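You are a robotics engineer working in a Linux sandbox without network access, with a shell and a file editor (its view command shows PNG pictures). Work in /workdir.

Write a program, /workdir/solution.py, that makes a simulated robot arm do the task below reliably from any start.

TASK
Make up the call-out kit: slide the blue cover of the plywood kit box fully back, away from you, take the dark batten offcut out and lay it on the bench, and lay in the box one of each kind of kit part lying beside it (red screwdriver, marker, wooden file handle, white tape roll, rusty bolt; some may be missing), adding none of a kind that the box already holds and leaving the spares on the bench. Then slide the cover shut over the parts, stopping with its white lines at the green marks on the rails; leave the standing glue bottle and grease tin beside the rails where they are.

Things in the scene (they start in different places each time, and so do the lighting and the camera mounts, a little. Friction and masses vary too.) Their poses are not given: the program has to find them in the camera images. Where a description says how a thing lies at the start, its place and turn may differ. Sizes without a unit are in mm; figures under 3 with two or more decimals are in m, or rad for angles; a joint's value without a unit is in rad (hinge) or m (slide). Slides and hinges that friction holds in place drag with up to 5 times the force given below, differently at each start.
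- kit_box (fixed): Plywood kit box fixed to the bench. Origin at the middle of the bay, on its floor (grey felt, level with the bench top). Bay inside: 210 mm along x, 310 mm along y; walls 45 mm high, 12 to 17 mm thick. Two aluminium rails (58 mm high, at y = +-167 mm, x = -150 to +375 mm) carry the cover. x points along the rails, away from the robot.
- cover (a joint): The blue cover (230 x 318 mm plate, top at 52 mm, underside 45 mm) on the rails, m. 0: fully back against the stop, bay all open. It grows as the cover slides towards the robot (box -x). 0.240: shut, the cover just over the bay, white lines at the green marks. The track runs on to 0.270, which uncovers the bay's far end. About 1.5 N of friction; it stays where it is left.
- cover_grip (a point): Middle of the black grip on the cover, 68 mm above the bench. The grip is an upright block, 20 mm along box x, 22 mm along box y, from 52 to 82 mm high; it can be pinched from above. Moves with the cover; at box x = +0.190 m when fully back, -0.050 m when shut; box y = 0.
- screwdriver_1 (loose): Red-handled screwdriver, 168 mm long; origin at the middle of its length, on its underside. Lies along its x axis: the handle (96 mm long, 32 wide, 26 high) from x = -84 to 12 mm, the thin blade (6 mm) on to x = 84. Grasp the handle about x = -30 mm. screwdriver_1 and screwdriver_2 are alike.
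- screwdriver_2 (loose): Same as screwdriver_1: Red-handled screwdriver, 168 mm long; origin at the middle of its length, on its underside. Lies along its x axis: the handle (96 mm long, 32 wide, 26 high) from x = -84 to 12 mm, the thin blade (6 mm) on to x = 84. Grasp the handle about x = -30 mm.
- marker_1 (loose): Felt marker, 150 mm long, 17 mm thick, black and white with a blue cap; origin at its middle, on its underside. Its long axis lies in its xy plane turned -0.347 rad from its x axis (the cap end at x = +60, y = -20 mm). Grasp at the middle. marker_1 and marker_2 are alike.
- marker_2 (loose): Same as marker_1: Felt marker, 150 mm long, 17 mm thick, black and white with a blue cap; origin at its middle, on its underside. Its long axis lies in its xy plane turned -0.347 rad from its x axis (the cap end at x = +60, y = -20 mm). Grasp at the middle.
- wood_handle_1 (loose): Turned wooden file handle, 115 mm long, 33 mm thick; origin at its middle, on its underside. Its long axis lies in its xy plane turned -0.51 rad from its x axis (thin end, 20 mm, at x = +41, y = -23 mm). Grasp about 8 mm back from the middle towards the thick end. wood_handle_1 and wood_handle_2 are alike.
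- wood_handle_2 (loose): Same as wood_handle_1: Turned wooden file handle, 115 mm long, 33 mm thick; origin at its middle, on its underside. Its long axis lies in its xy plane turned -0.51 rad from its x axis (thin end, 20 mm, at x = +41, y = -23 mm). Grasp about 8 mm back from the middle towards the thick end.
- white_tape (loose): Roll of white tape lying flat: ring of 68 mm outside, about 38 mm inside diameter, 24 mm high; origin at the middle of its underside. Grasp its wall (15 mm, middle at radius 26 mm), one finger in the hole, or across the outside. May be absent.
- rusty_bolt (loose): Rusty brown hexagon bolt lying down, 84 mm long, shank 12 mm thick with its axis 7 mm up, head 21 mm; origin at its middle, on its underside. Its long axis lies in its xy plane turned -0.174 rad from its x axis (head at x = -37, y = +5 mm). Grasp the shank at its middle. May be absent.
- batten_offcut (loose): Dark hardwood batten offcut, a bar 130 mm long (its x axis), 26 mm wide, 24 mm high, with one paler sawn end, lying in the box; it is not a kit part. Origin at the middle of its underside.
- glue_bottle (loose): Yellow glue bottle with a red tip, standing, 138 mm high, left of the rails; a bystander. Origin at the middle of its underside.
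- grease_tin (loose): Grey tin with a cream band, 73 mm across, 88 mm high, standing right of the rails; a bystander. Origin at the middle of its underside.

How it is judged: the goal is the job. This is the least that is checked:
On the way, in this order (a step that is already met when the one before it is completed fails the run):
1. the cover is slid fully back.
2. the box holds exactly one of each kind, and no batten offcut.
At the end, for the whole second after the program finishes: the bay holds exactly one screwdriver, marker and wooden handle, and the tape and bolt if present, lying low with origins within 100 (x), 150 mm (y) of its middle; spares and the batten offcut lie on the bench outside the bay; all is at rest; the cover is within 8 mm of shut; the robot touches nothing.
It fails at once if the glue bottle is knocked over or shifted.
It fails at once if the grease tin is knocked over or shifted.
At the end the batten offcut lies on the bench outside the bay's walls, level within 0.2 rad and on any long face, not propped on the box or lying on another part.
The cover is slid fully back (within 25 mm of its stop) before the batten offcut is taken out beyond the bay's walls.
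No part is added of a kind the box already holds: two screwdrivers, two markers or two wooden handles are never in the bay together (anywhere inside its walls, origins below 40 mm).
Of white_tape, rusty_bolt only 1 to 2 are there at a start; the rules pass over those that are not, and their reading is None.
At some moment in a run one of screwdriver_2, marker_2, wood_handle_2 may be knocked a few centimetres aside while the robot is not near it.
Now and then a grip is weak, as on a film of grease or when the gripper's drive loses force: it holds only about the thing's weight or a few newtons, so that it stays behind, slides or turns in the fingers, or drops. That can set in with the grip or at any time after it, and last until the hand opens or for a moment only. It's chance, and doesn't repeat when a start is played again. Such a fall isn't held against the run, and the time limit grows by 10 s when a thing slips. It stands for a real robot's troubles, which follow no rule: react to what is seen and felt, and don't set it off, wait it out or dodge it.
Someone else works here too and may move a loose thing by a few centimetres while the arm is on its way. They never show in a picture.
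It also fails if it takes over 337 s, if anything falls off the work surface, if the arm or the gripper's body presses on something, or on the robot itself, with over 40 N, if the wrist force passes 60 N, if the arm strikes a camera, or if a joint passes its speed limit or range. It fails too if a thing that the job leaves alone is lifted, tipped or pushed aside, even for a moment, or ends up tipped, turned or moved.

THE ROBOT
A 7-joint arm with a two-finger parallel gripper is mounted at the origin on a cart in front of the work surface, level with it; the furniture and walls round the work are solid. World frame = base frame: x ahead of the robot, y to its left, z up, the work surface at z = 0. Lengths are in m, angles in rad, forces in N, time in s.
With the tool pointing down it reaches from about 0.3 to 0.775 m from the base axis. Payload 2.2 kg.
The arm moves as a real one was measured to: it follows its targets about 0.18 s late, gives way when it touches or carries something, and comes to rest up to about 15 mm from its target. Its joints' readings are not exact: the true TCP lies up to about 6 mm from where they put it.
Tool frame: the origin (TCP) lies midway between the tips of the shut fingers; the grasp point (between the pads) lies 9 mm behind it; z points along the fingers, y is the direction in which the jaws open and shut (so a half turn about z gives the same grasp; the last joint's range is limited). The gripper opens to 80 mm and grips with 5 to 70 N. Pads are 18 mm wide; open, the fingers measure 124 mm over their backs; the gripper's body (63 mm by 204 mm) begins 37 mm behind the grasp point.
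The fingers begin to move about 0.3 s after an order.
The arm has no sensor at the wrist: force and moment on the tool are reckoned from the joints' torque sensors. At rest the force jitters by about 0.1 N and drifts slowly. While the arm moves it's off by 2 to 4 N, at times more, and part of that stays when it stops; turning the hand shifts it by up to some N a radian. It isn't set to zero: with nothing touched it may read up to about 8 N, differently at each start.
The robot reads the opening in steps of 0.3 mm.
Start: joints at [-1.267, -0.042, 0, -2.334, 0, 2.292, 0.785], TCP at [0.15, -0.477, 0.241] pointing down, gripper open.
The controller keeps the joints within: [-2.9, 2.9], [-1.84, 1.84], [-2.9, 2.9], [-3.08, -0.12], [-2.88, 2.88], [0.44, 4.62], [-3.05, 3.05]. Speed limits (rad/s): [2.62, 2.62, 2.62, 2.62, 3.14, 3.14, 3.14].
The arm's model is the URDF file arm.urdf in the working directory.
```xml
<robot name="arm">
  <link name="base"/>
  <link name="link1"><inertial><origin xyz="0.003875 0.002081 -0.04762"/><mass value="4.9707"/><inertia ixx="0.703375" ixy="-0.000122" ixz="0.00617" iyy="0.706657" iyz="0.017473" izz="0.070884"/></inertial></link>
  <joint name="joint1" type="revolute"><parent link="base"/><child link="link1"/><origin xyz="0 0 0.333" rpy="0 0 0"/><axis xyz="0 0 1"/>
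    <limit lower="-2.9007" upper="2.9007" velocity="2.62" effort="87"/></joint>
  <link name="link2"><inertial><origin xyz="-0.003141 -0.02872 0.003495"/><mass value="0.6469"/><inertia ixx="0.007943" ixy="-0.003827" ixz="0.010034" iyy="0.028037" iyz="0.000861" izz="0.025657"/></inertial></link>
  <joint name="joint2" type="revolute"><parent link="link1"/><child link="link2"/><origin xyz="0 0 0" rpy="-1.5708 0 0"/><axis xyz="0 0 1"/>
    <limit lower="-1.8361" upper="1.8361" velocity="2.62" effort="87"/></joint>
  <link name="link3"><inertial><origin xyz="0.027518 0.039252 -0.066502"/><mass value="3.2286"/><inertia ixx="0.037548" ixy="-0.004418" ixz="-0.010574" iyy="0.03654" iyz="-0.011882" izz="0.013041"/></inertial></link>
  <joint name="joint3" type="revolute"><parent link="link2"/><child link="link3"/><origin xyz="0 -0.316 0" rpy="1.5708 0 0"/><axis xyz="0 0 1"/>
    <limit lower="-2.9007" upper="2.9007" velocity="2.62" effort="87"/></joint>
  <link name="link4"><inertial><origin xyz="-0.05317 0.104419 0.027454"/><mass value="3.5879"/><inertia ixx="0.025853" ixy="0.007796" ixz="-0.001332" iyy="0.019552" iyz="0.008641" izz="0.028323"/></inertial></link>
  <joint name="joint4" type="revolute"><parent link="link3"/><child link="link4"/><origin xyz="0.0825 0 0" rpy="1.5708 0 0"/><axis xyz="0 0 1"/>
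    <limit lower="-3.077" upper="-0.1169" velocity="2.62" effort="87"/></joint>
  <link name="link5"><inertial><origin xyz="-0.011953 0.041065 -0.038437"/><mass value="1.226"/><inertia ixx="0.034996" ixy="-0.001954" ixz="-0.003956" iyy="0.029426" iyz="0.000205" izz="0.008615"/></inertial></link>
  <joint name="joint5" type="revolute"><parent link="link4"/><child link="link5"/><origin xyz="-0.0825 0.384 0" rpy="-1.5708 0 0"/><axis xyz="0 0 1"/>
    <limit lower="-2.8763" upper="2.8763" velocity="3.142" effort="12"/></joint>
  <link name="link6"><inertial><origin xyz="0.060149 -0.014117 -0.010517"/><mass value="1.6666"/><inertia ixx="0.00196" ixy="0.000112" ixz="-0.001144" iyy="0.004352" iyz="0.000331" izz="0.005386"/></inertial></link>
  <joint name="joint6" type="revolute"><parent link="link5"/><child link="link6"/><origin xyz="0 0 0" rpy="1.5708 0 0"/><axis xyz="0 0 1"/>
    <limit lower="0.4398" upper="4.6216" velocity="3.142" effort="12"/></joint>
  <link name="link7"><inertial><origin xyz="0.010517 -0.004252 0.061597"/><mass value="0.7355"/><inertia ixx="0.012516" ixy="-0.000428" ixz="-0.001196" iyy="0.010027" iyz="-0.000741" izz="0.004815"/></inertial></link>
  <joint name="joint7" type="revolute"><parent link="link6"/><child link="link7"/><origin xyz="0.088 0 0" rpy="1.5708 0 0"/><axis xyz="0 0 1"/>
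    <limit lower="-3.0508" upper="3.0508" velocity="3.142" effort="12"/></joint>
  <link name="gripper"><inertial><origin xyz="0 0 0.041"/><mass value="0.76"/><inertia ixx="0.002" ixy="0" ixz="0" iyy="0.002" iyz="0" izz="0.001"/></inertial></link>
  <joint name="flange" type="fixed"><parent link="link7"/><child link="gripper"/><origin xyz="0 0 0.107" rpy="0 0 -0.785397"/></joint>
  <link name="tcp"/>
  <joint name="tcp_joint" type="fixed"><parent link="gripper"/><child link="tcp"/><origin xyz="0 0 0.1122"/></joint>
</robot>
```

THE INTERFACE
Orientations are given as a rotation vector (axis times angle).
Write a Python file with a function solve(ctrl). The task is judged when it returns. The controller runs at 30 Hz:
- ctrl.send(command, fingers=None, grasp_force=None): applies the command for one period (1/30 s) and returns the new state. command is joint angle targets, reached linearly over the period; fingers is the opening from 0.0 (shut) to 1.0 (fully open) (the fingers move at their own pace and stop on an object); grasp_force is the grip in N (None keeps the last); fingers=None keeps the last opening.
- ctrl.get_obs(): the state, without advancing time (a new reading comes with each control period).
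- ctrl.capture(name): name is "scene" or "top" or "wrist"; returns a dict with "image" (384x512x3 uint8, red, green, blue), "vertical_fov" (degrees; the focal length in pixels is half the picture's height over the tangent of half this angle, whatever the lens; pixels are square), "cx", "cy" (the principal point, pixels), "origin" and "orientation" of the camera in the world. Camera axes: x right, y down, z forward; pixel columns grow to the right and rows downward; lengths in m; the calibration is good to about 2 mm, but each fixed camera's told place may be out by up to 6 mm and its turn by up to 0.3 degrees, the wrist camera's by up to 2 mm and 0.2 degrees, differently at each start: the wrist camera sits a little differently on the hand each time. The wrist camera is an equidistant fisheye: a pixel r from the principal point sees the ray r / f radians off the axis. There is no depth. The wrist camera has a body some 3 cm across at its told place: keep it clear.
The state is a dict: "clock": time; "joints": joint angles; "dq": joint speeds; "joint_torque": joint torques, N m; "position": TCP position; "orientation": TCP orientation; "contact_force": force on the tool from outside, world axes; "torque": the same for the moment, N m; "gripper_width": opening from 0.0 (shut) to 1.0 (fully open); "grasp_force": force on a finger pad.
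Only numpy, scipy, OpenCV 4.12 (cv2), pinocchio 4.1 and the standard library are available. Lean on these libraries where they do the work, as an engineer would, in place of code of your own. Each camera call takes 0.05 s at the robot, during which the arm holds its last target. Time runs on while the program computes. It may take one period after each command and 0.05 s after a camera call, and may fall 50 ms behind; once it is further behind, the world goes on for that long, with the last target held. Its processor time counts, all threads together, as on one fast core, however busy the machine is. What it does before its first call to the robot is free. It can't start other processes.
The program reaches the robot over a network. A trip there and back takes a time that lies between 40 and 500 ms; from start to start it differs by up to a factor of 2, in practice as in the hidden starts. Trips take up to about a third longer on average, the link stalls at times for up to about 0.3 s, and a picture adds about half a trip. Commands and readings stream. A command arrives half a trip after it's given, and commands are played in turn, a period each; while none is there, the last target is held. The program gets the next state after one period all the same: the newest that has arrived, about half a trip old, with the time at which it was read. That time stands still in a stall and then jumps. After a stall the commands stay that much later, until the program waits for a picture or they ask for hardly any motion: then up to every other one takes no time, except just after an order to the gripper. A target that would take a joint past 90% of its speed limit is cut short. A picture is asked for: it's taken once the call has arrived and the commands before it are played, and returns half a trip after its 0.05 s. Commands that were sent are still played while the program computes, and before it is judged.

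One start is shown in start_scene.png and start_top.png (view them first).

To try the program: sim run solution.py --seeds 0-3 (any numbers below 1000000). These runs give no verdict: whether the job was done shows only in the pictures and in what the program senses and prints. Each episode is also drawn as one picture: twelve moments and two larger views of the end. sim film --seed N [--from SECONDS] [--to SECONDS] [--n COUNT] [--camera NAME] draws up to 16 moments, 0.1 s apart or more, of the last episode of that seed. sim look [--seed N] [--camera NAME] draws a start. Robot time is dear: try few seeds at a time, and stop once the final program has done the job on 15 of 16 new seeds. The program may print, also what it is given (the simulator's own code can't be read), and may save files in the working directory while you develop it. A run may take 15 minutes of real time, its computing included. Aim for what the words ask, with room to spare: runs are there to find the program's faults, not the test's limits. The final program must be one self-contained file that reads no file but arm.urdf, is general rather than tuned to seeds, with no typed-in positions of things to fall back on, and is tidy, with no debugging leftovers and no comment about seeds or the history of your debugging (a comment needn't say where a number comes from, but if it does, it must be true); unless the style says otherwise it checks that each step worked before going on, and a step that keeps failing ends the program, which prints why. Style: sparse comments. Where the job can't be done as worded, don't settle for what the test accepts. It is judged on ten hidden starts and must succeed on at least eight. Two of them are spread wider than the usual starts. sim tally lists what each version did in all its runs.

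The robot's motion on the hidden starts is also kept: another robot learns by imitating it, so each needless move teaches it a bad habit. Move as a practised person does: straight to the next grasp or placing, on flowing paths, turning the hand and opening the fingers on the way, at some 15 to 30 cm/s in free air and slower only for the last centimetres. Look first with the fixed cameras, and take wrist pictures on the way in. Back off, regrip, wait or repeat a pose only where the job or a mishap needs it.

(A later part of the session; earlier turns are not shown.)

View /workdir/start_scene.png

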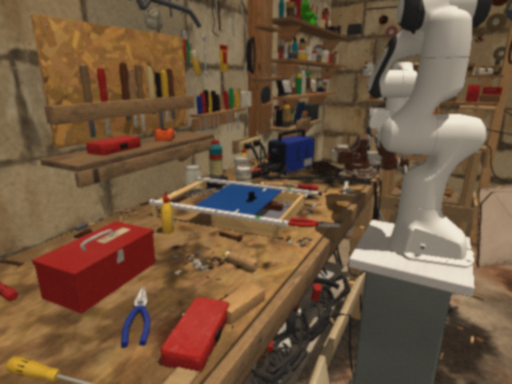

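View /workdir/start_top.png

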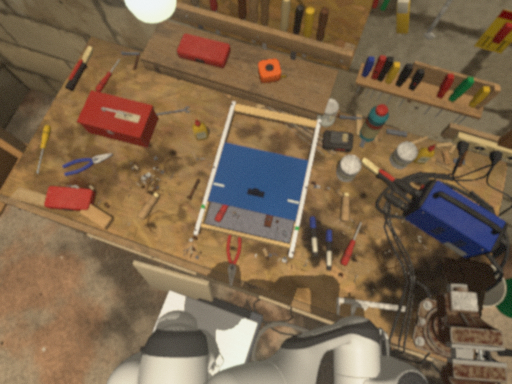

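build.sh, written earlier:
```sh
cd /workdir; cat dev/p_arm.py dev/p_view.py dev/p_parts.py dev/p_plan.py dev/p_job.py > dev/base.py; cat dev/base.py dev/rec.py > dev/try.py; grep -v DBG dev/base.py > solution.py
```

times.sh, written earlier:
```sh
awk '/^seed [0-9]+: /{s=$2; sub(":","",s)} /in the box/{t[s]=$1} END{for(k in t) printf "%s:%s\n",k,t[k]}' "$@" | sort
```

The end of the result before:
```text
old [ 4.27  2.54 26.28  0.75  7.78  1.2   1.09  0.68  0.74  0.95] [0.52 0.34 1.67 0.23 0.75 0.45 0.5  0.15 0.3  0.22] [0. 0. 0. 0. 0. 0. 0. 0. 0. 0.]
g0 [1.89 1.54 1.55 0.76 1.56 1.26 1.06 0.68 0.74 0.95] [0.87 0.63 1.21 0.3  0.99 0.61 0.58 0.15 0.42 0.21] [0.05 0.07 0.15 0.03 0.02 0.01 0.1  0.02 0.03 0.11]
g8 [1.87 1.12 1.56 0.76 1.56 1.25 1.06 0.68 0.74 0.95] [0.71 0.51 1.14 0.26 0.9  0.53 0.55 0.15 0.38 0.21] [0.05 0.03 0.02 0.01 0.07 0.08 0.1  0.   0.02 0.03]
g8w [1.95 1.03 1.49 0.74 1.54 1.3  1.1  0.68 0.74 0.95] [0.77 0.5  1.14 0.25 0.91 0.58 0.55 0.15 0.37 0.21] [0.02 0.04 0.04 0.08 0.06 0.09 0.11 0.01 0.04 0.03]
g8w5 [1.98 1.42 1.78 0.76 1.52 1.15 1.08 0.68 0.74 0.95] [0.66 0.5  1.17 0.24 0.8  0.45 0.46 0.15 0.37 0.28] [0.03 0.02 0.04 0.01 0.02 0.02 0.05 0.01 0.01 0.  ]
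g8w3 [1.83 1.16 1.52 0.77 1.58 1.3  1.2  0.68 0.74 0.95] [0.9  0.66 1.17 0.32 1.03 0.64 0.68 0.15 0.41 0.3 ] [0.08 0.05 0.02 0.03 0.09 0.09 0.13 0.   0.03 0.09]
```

```bash
cd /workdir && PYTHONPATH=dev python3 - <<'E'
from sub import sub
sub('dev/p_arm.py',
('''            q = q + np.linalg.solve(system, np.r_[-self.POSTURE * q, error])[:7]''',
'''            pull = -8 * np.linalg.norm(error[:3]) * self.POSTURE * q
            q = q + np.linalg.solve(system, np.r_[pull, error])[:7]'''),
('''    POSTURE = np.array([0, 0, 1, 0, 1, 0, 0.0])
''','''    POSTURE = np.array([0, 0, 1, 0, 1, 0, 0.0])  # joints that are eased back to zero as the hand travels
'''))
sub('dev/p_plan.py',
("+ 9 * np.abs(poses[:, 4]) +","+ (9 + 18 * ramp(reach, 0.46, 0.4)) * np.abs(poses[:, 4]) +"),
('''        return self.best_place(hold, xy, np.full(len(xy), self.box.yaw), 12 * way - 10 * bare, 0.05)''',
'''        cost = 12 * way - 10 * bare + 0.05 * short_of(np.abs(xy[:, 1]), 0.34)
        return self.best_place(hold, xy, np.full(len(xy), self.box.yaw), cost, 0.05)'''))
E
sh dev/build.sh; md5sum solution.py; sim run solution.py --seeds 120-123 | tee /tmp/r5.txt; python3 dev/bays.py $(sh dev/times.sh /tmp/r5.txt)
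```

View /workdir/pics/b.png

```text
276def854958f6654b6377fafa1aba5a  solution.py
seed 120: ran (71.19 s, 2.87 s of it while the program computed)
  peaks (forces smoothed over 0.04 s; joint_speed as a share of its limit): {'wrist_N': 8.39, 'joint_speed': 0.37}
  printed:
       0.3 s  on the bench: tape, marker, screwdriver, marker, bolt, handle, handle
       9.7 s  the cover is back, 0 mm from its stop
       9.7 s  in the box: screwdriver
      13.6 s  lost the batten
      62.5 s  in the box: screwdriver, handle, marker, tape, bolt
      69.8 s  the cover is shut (lines +1.3 mm from the marks)
      69.8 s  the kit is made up
seed 121: ran (62.48 s, 1.79 s of it while the program computed)
  peaks (forces smoothed over 0.04 s; joint_speed as a share of its limit): {'wrist_N': 7.43, 'joint_speed': 0.29}; upsets: ['screwdriver_2 was moved 15 mm at 38.0 s', 'marker_2 knocked at 48.9 s']
  printed:
       0.3 s  on the bench: tape, marker, handle, marker, handle, screwdriver, bolt
       9.6 s  the cover is back, 0 mm from its stop
       9.6 s  in the box: screwdriver
      54.1 s  in the box: screwdriver, marker, handle, tape, bolt
      61.1 s  the cover is shut (lines +0.6 mm from the marks)
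      61.1 s  the kit is made up
seed 122: ran (57.85 s, 1.99 s of it while the program computed)
  peaks (forces smoothed over 0.04 s; joint_speed as a share of its limit): {'wrist_N': 12.55, 'joint_speed': 0.39}; upsets: ['screwdriver_2 was moved 25 mm at 16.7 s', 'wood_handle_2 knocked at 31.5 s']
  printed:
       0.3 s  on the bench: tape, marker, screwdriver, handle, handle, screwdriver
      10.1 s  something on the bench stops the cover 12 mm short of its stop; the bay is open
      10.1 s  in the box: marker
      49.3 s  in the box: marker, screwdriver, handle, tape
      56.4 s  the cover is shut (lines +1.7 mm from the marks)
      56.4 s  the kit is made up
seed 123: ran (66.72 s, 2.23 s of it while the program computed)
  peaks (forces smoothed over 0.04 s; joint_speed as a share of its limit): {'wrist_N': 14.0, 'joint_speed': 0.43}; upsets: ['screwdriver_2 was moved 18 mm at 2.0 s', 'wood_handle_2 knocked at 47.7 s']
  printed:
       0.3 s  on the bench: tape, handle, marker, screwdriver, marker, handle, bolt
       9.7 s  something on the bench stops the cover 12 mm short of its stop; the bay is open
       9.7 s  in the box: screwdriver
      57.3 s  in the box: screwdriver, marker, tape, handle, bolt
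      65.3 s  the cover is shut (lines +2.2 mm from the marks)
      65.3 s  the kit is made up
seed 120 drawn, picture: /workdir/pics/film_140_120.png
seed 121 drawn, picture: /workdir/pics/film_140_121.png
seed 122 drawn, picture: /workdir/pics/film_140_122.png
seed 123 drawn, picture: /workdir/pics/film_140_123.png
4 run
```

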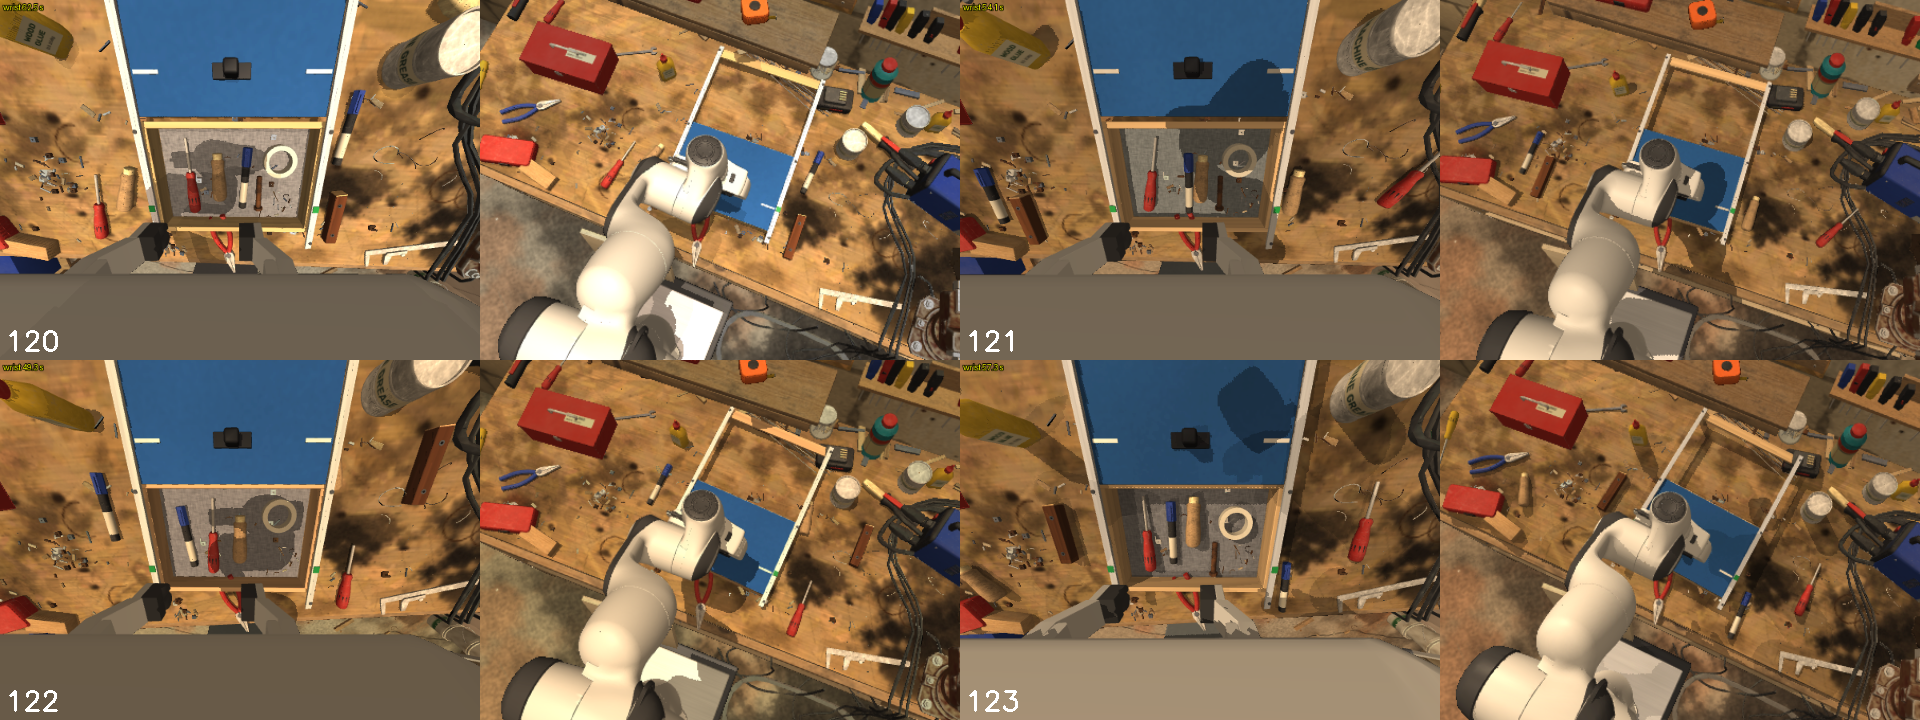

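```bash
cd /workdir && sim run solution.py --seeds 124-127 | tee /tmp/r6.txt; python3 dev/bays.py $(sh dev/times.sh /tmp/r6.txt)
```

View /workdir/pics/b.png

```text
seed 124: ran (69.28 s, 1.7 s of it while the program computed)
  peaks (forces smoothed over 0.04 s; joint_speed as a share of its limit): {'wrist_N': 10.8, 'joint_speed': 0.44}; upsets: ['wood_handle_2 knocked at 22.9 s']
  printed:
       0.3 s  on the bench: tape, screwdriver, marker, bolt, screwdriver, marker, handle
       9.8 s  the cover is back, 1 mm from its stop
       9.8 s  in the box: handle
      59.8 s  in the box: handle, screwdriver, marker, tape, bolt
      67.9 s  the cover is shut (lines +2.8 mm from the marks)
      67.9 s  the kit is made up
seed 125: ran (59.28 s, 2.04 s of it while the program computed)
  peaks (forces smoothed over 0.04 s; joint_speed as a share of its limit): {'wrist_N': 7.33, 'joint_speed': 0.39}; upsets: ['screwdriver_2 was moved 32 mm at 14.1 s']
  printed:
       0.2 s  on the bench: tape, marker, handle, screwdriver, screwdriver, handle, bolt
       9.6 s  the cover is back, 0 mm from its stop
       9.6 s  in the box: marker
      50.8 s  in the box: marker, screwdriver, handle, tape
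      57.9 s  the cover is shut (lines -0.1 mm from the marks)
      57.9 s  the kit is made up
seed 126: ran (57.63 s, 1.74 s of it while the program computed)
  peaks (forces smoothed over 0.04 s; joint_speed as a share of its limit): {'wrist_N': 9.4, 'joint_speed': 0.44}; upsets: ['screwdriver_2 was moved 18 mm at 2.1 s', 'screwdriver_2 knocked at 22.9 s']
  printed:
       0.2 s  on the bench: tape, marker, marker, handle, screwdriver, handle
       9.5 s  the cover is back, 0 mm from its stop
       9.5 s  in the box: screwdriver
      49.3 s  in the box: screwdriver, handle, marker, tape
      56.2 s  the cover is shut (lines +2.4 mm from the marks)
      56.2 s  the kit is made up
seed 127: ran (73.74 s, 2.35 s of it while the program computed)
  peaks (forces smoothed over 0.04 s; joint_speed as a share of its limit): {'wrist_N': 8.73, 'joint_speed': 0.32}; upsets: ['wood_handle_2 knocked at 27.1 s']
  printed:
       0.2 s  on the bench: tape, marker, handle, handle, screwdriver, screwdriver, bolt
       9.3 s  the cover is back, 0 mm from its stop
       9.3 s  in the box: marker
      31.1 s  lost the screwdriver
      35.6 s  lost the screwdriver
      65.3 s  in the box: marker, handle, screwdriver, tape, bolt
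      72.3 s  the cover is shut (lines +2.7 mm from the marks)
      72.3 s  the kit is made up
seed 124 drawn, picture: /workdir/pics/film_144_124.png
seed 125 drawn, picture: /workdir/pics/film_144_125.png
seed 126 drawn, picture: /workdir/pics/film_144_126.png
seed 127 drawn, picture: /workdir/pics/film_144_127.png
4 run
```

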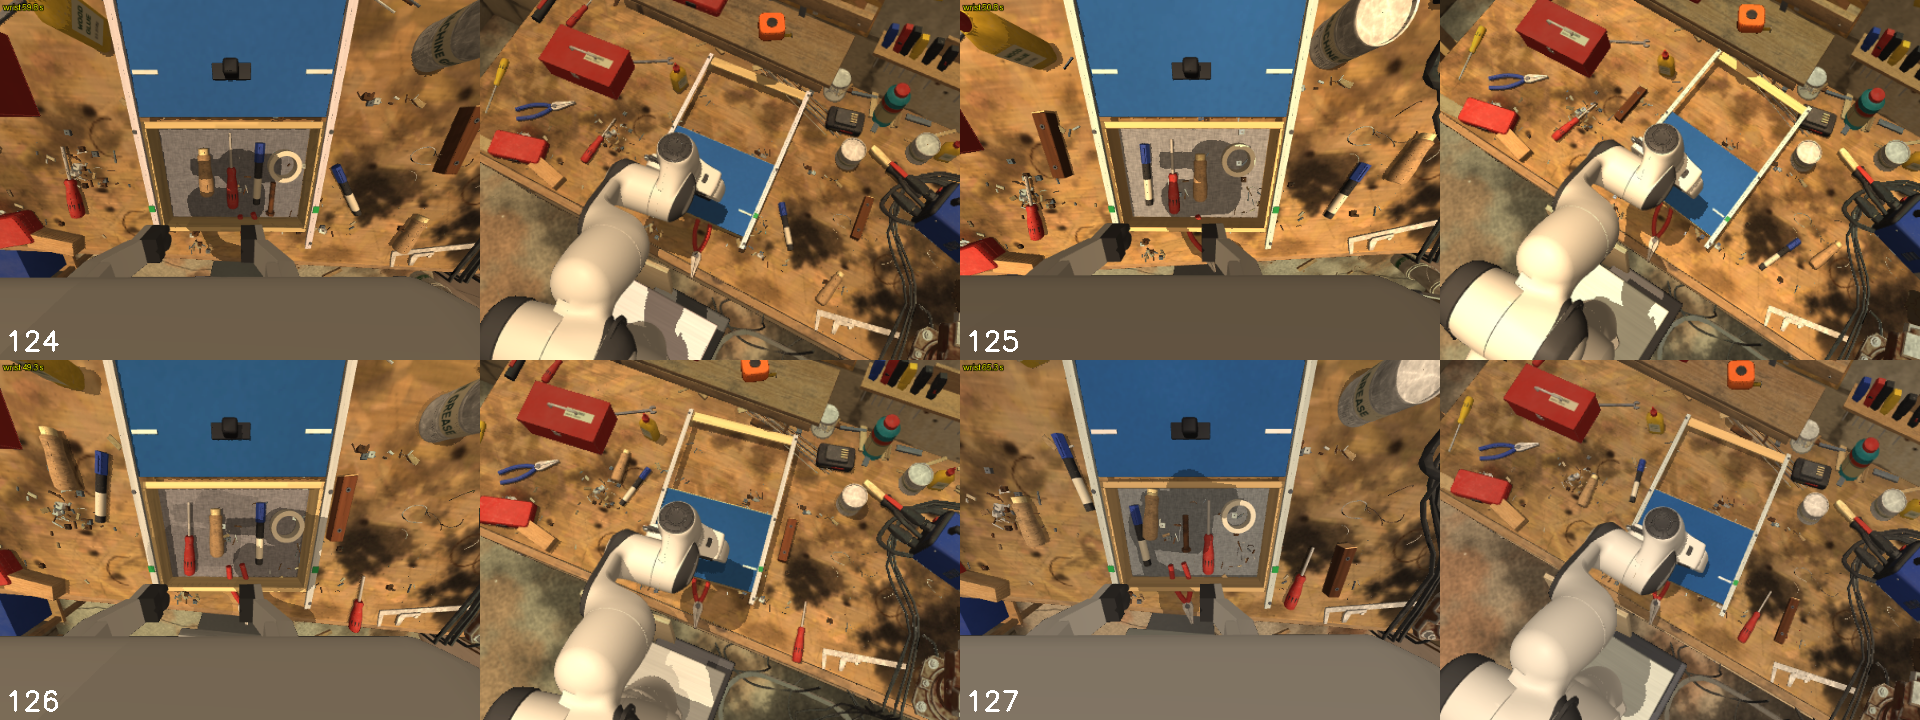

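```bash
cd /workdir && sim film --seed 125 --from 45 --to 50 --n 6 --camera wrist | tee /tmp/f; cp $(awk '{print $NF}' /tmp/f) /tmp/1.png; sim film --seed 125 --from 0 --to 3 --n 2 --camera top | tee /tmp/f; python3 -c "
import cv2,sys,numpy as np
a=cv2.imread('/tmp/1.png'); b=cv2.imread('$(awk '{print $NF}' /tmp/f)'); b=cv2.resize(b[60:380,60:560],(1200,768),interpolation=cv2.INTER_CUBIC); cv2.imwrite('pics/a.png',np.vstack([a,b]))"; sim film --seed 127 --from 28 --to 41 --n 16 --camera wrist | tee /tmp/f; cp $(awk '{print $NF}' /tmp/f) pics/b.png
```

View /workdir/pics/a.png

View /workdir/pics/b.png

```text
picture: /workdir/pics/part_33_125.png
picture: /workdir/pics/part_34_125.png
picture: /workdir/pics/part_35_127.png
```

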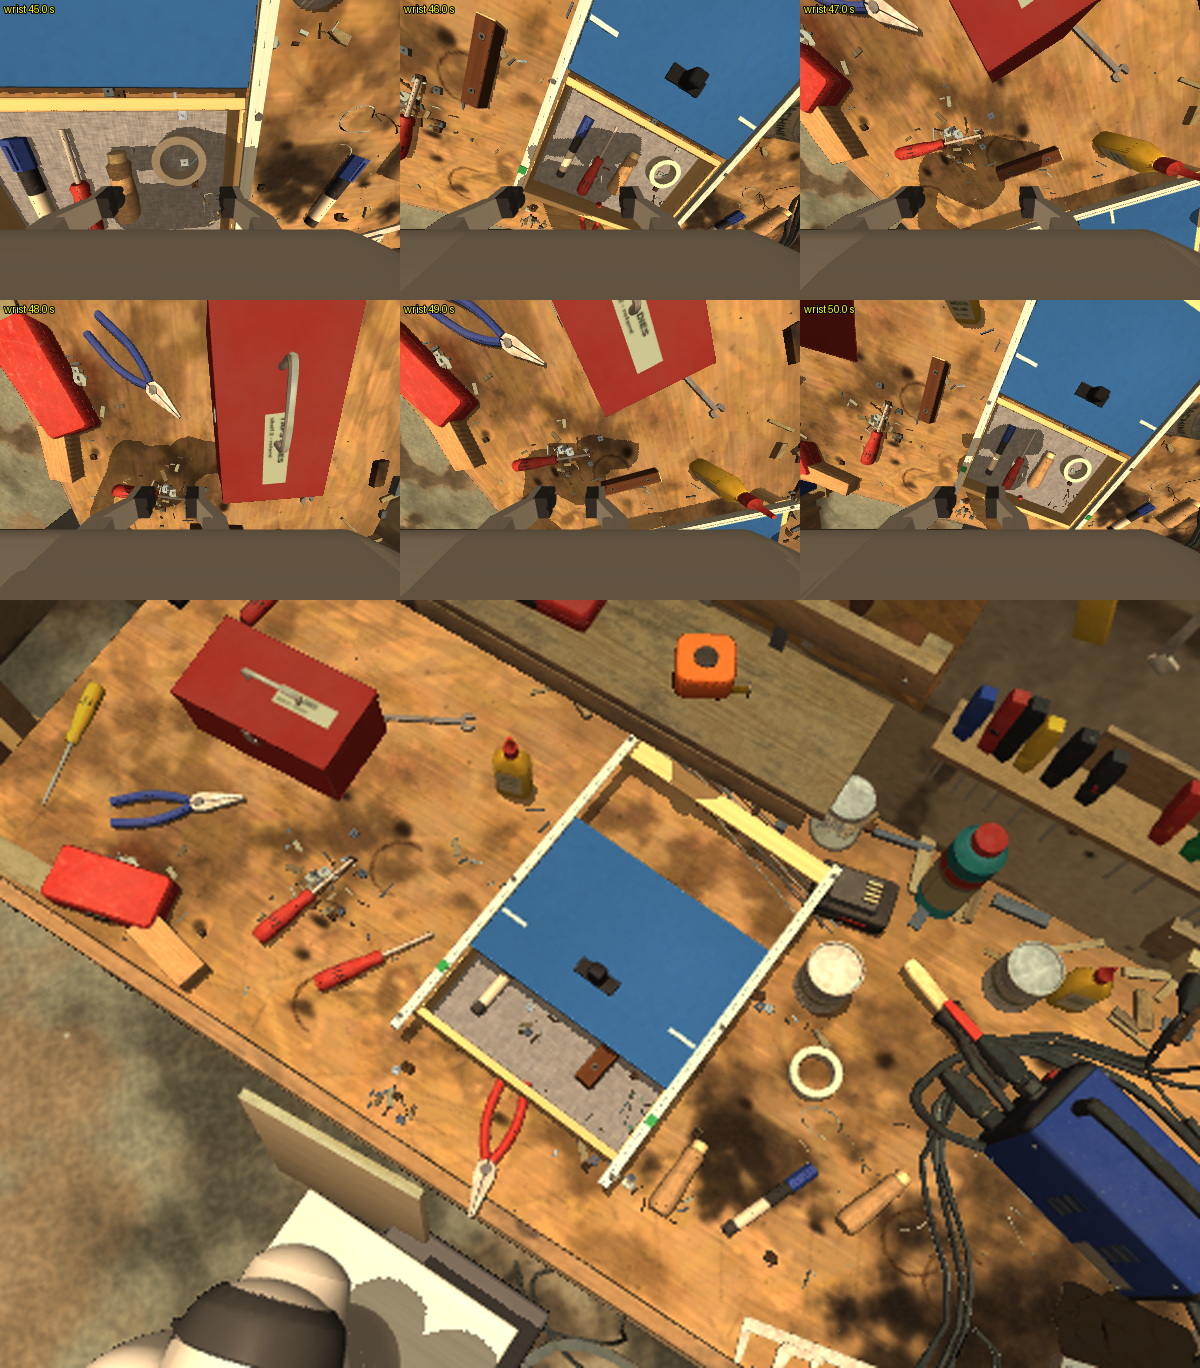

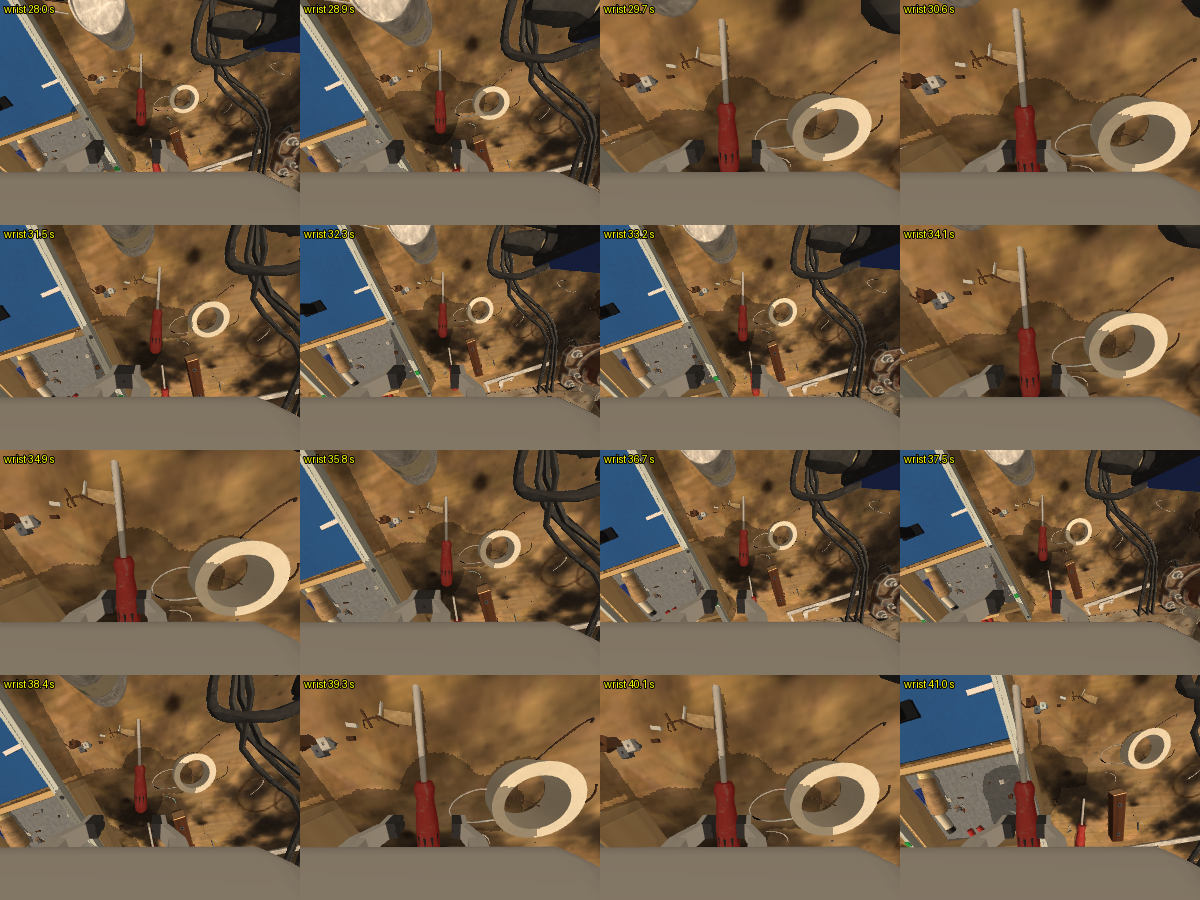

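```bash
cd /workdir && sim run solution.py --seeds 128-131 | tee /tmp/r7.txt; python3 dev/bays.py $(sh dev/times.sh /tmp/r7.txt)
```

View /workdir/pics/b.png

```text
seed 128: ran (55.08 s, 1.99 s of it while the program computed)
  peaks (forces smoothed over 0.04 s; joint_speed as a share of its limit): {'wrist_N': 8.63, 'joint_speed': 0.29}
  printed:
       0.2 s  on the bench: tape, marker, handle, screwdriver, screwdriver, handle
       9.4 s  the cover is back, 0 mm from its stop
       9.4 s  in the box: marker
      46.6 s  in the box: marker, screwdriver, handle, tape
      53.7 s  the cover is shut (lines +1.9 mm from the marks)
      53.7 s  the kit is made up
seed 129: ran (63.74 s, 1.98 s of it while the program computed)
  peaks (forces smoothed over 0.04 s; joint_speed as a share of its limit): {'wrist_N': 7.73, 'joint_speed': 0.34}; upsets: ['wood_handle_2 knocked at 49.3 s']
  printed:
       0.3 s  on the bench: tape, marker, screwdriver, marker, screwdriver, handle, bolt
       9.8 s  the cover is back, 0 mm from its stop
       9.8 s  in the box: handle
      55.4 s  in the box: handle, screwdriver, marker, tape, bolt
      62.3 s  the cover is shut (lines +2.5 mm from the marks)
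      62.3 s  the kit is made up
seed 130: ran (54.35 s, 1.71 s of it while the program computed)
  peaks (forces smoothed over 0.04 s; joint_speed as a share of its limit): {'wrist_N': 9.61, 'joint_speed': 0.35}; upsets: ['screwdriver_2 was moved 34 mm at 11.5 s', 'screwdriver_2 knocked at 36.0 s']
  printed:
       0.2 s  on the bench: tape, marker, handle, screwdriver, marker, screwdriver
       9.7 s  the cover is back, 0 mm from its stop
       9.7 s  in the box: handle
      45.2 s  in the box: handle, screwdriver, marker, tape
      53.0 s  the cover is shut (lines +1.8 mm from the marks)
      53.0 s  the kit is made up
seed 131: ran (54.45 s, 1.52 s of it while the program computed)
  peaks (forces smoothed over 0.04 s; joint_speed as a share of its limit): {'wrist_N': 6.45, 'joint_speed': 0.41}; upsets: ['screwdriver_2 knocked at 49.9 s']
  printed:
       0.3 s  on the bench: tape, marker, screwdriver, marker, handle, screwdriver
       9.4 s  the cover is back, 0 mm from its stop
       9.4 s  in the box: handle
      46.1 s  in the box: handle, screwdriver, marker, tape
      53.1 s  the cover is shut (lines +2.5 mm from the marks)
      53.1 s  the kit is made up
seed 128 drawn, picture: /workdir/pics/film_148_128.png
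seed 129 drawn, picture: /workdir/pics/film_148_129.png
seed 130 drawn, picture: /workdir/pics/film_148_130.png
seed 131 drawn, picture: /workdir/pics/film_148_131.png
4 run
```

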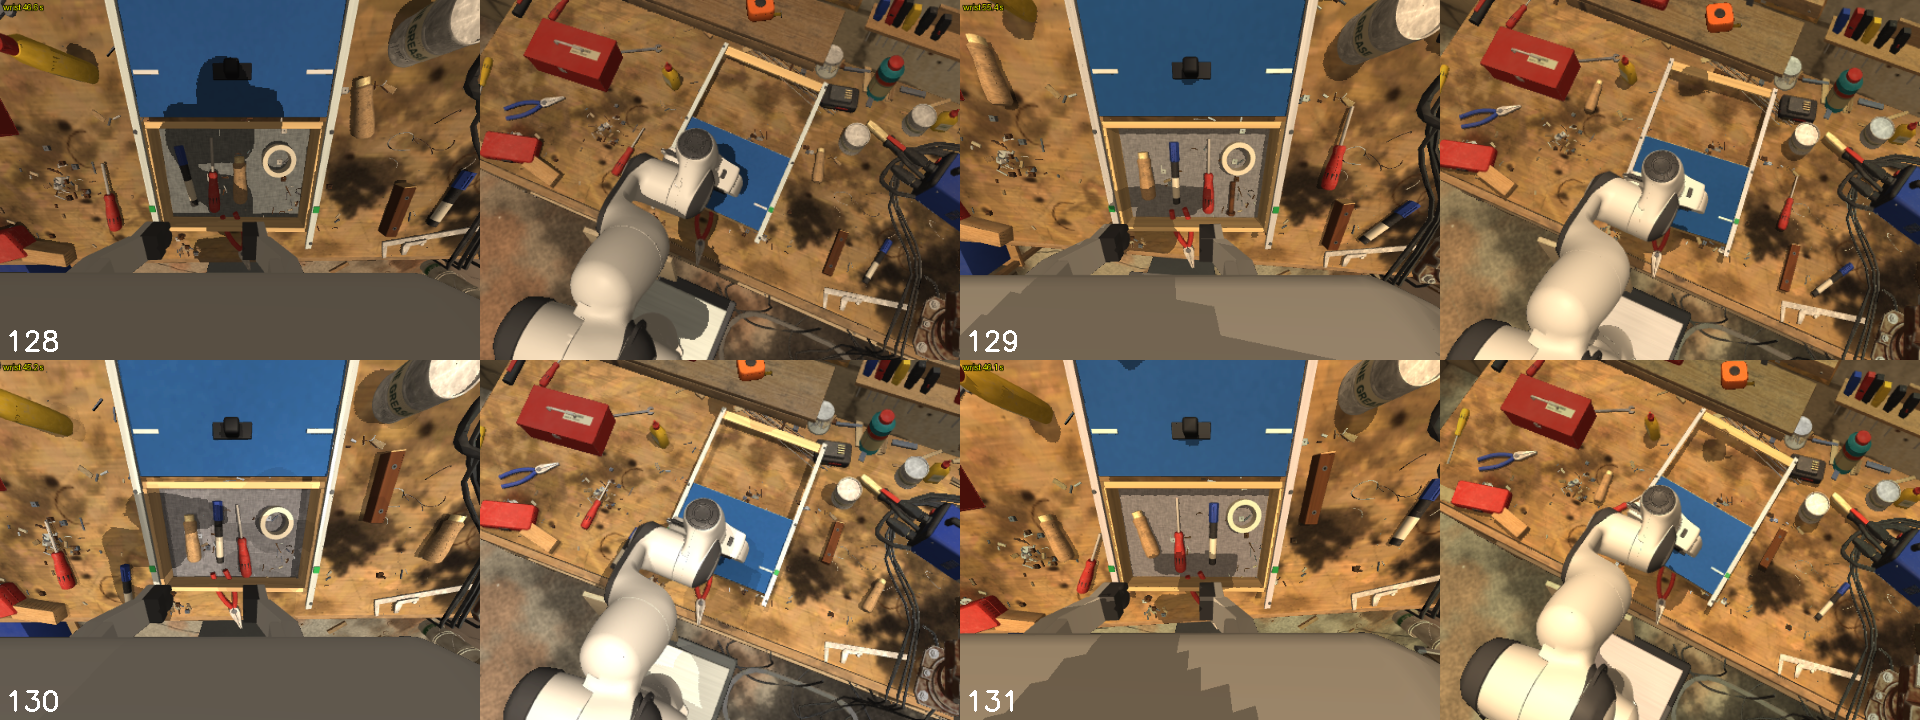

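```bash
cd /workdir && sim run solution.py --seeds 132-135 | tee /tmp/r8.txt; python3 dev/bays.py $(sh dev/times.sh /tmp/r8.txt); cat > dev/starts.py <<'E'
import sys,subprocess,cv2,numpy as np
ims=[]
for s in sys.argv[1:]:
    f=subprocess.run(f'sim film --seed {s} --from 0 --to 0.1 --n 1 --camera top',shell=True,capture_output=True,text=True).stdout.split()[-1]
    im=cv2.resize(cv2.imread(f)[100:380,110:500],(624,448),interpolation=cv2.INTER_CUBIC); cv2.putText(im,s,(5,440),0,.9,(255,255,255),2); ims.append(im)
ims+=[ims[0]*0]*(-len(ims)%3)
cv2.imwrite('pics/a.png',np.vstack([np.hstack(ims[i:i+3]) for i in range(0,len(ims),3)]))
E
python3 dev/starts.py 122 126 128 130 131 $(awk '/^seed [0-9]+: /{s=$2; sub(":","",s)} /on the bench:/&&!/bolt/{print s}' /tmp/r8.txt)
```

View /workdir/pics/b.png

View /workdir/pics/a.png

```text
seed 132: ran (63.97 s, 2.19 s of it while the program computed)
  peaks (forces smoothed over 0.04 s; joint_speed as a share of its limit): {'wrist_N': 8.29, 'joint_speed': 0.38}
  printed:
       0.2 s  on the bench: tape, marker, screwdriver, marker, screwdriver, handle, bolt
       9.6 s  the cover is back, 1 mm from its stop
       9.6 s  in the box: handle
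      55.7 s  in the box: handle, screwdriver, marker, bolt, tape
      62.6 s  the cover is shut (lines +2.7 mm from the marks)
      62.6 s  the kit is made up
seed 133: ran (57.42 s, 1.72 s of it while the program computed)
  peaks (forces smoothed over 0.04 s; joint_speed as a share of its limit): {'wrist_N': 8.23, 'joint_speed': 0.36}; upsets: ['screwdriver_2 was moved 21 mm at 2.7 s']
  printed:
       0.4 s  on the bench: tape, marker, screwdriver, handle, screwdriver, handle
      10.3 s  the cover is back, 0 mm from its stop
      10.3 s  in the box: marker
      48.6 s  in the box: marker, screwdriver, handle, tape
      55.9 s  the cover is shut (lines +1.4 mm from the marks)
      55.9 s  the kit is made up
seed 134: ran (67.52 s, 1.99 s of it while the program computed)
  peaks (forces smoothed over 0.04 s; joint_speed as a share of its limit): {'wrist_N': 6.45, 'joint_speed': 0.33}; upsets: ['marker_2 knocked at 7.9 s', 'screwdriver_2 was moved 31 mm at 20.7 s']
  printed:
       0.4 s  on the bench: handle, tape, screwdriver, marker, bolt, screwdriver, handle
      10.2 s  the cover is back, 0 mm from its stop
      10.2 s  in the box: marker
      58.6 s  in the box: marker, handle, screwdriver, bolt, tape
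      66.0 s  the cover is shut (lines -0.4 mm from the marks)
      66.0 s  the kit is made up
seed 135: ran (61.67 s, 2.17 s of it while the program computed)
  peaks (forces smoothed over 0.04 s; joint_speed as a share of its limit): {'wrist_N': 7.65, 'joint_speed': 0.41}; upsets: ['marker_2 knocked at 35.1 s']
  printed:
       0.4 s  on the bench: tape, marker, handle, marker, handle, screwdriver
       9.9 s  the cover is back, 0 mm from its stop
       9.9 s  in the box: screwdriver
      32.4 s  lost the handle
      53.0 s  in the box: screwdriver, marker, handle, tape
      60.2 s  the cover is shut (lines +1.1 mm from the marks)
      60.2 s  the kit is made up
seed 132 drawn, picture: /workdir/pics/film_152_132.png
seed 133 drawn, picture: /workdir/pics/film_152_133.png
seed 134 drawn, picture: /workdir/pics/film_152_134.png
seed 135 drawn, picture: /workdir/pics/film_152_135.png
4 run
```

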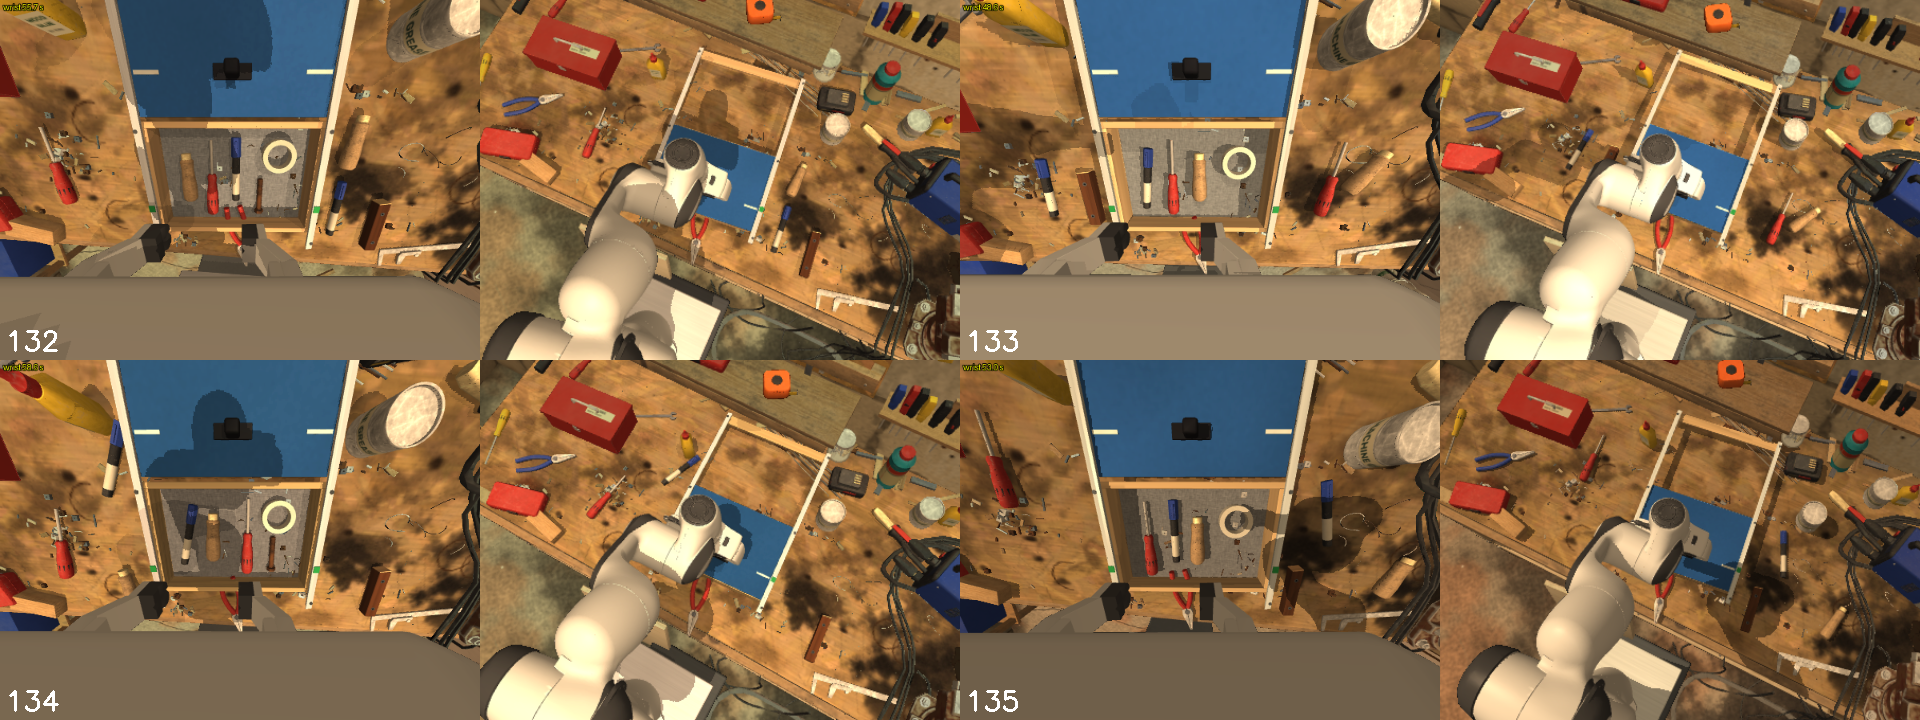

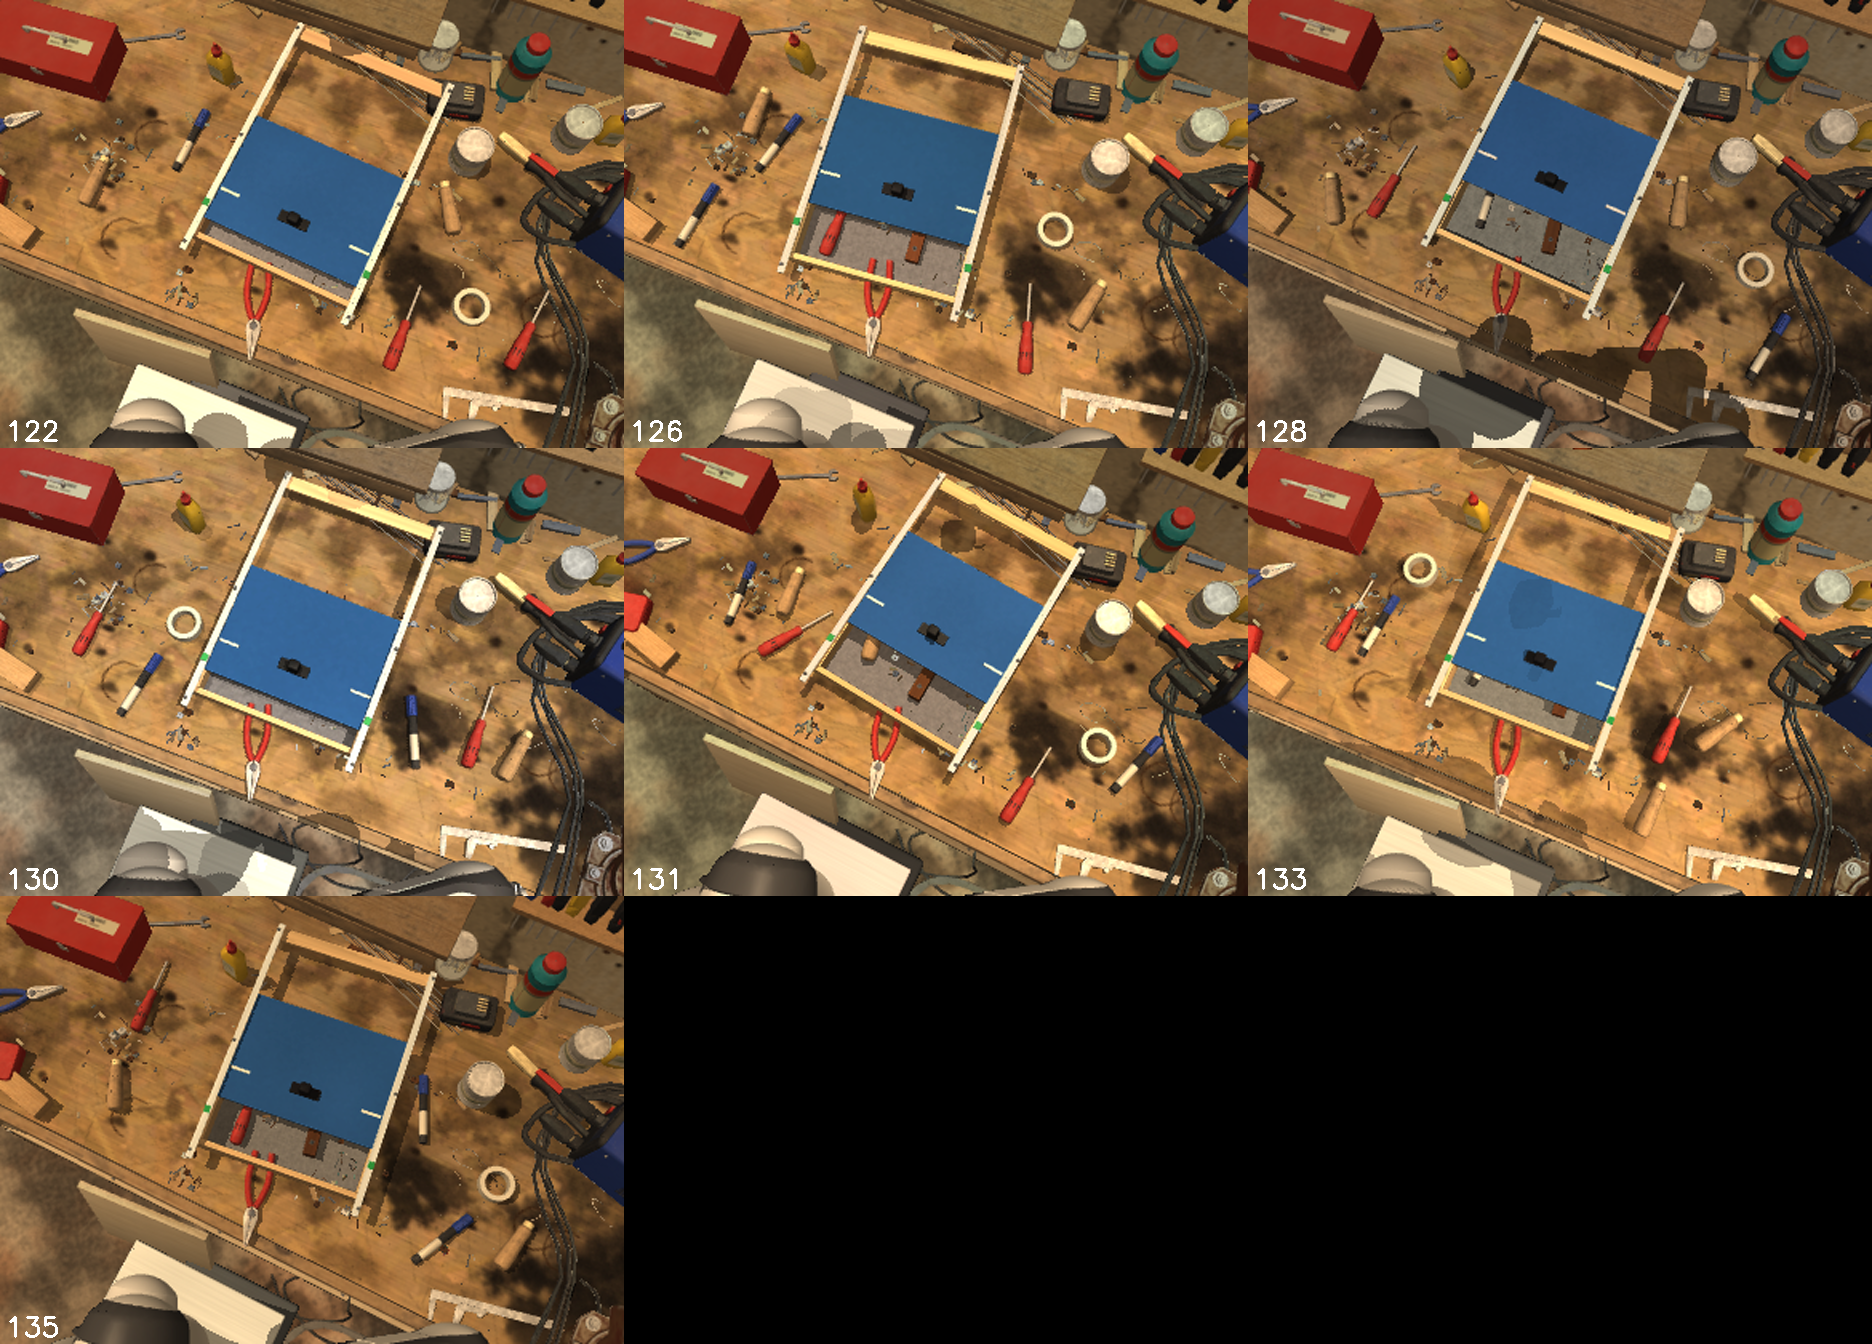

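```bash
cd /workdir && md5sum solution.py; grep -n -i "dbg\|seed\|open(\|pickle" solution.py; wc -l solution.py; sim tally | tail -25; cat /tmp/r[5-8].txt | grep -c "upsets"
```

```text
276def854958f6654b6377fafa1aba5a  solution.py
1360 solution.py
versions 1-8: 98 runs
version 9, dev/tryf.py: 6 runs, on seeds 13-18; peak wrist force 11 N, highest fall 128 mm, largest shift of a thing to be left alone 0 mm
version 10, dev/tryf.py: 4 runs, on seeds 19-22; peak wrist force 12 N, highest fall 8 mm, largest shift of a thing to be left alone 0 mm
version 11, dev/tryf.py: 2 runs, on seeds 23-24; peak wrist force 9 N, highest fall 2 mm, largest shift of a thing to be left alone 0 mm
version 12, solution.py: 4 runs, on seeds 100-103; peak wrist force 10 N, highest fall 1 mm, largest shift of a thing to be left alone 0 mm
version 13, dev/try.py: 2 runs, on seeds 100,103; peak wrist force 10 N, highest fall 0 mm, largest shift of a thing to be left alone 0 mm
version 14, solution.py: 12 runs, on seeds 104-115; peak wrist force 61 N, highest fall 2 mm, largest shift of a thing to be left alone 0 mm
version 15, dev/try.py: 1 runs, on seeds 115; peak wrist force 61 N, highest fall 0 mm, largest shift of a thing to be left alone 0 mm
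version 16, dev/tryf.py: 1 runs, on seeds 115; peak wrist force 61 N, highest fall 0 mm, largest shift of a thing to be left alone 0 mm
version 17, dev/tryg.py: 1 runs, on seeds 115; peak wrist force 9 N, highest fall 0 mm, largest shift of a thing to be left alone 0 mm
version 18, solution.py: 4 runs, on seeds 116-119; peak wrist force 11 N, highest fall 1 mm, largest shift of a thing to be left alone 0 mm
version 19, dev/try.py: 1 runs, on seeds 116; peak wrist force 9 N, highest fall 1 mm, largest shift of a thing to be left alone 0 mm
version 20, solution.py as it stands: 16 runs, on seeds 120-135; peak wrist force 14 N, highest fall 1 mm, largest shift of a thing to be left alone 0 mm
13
```

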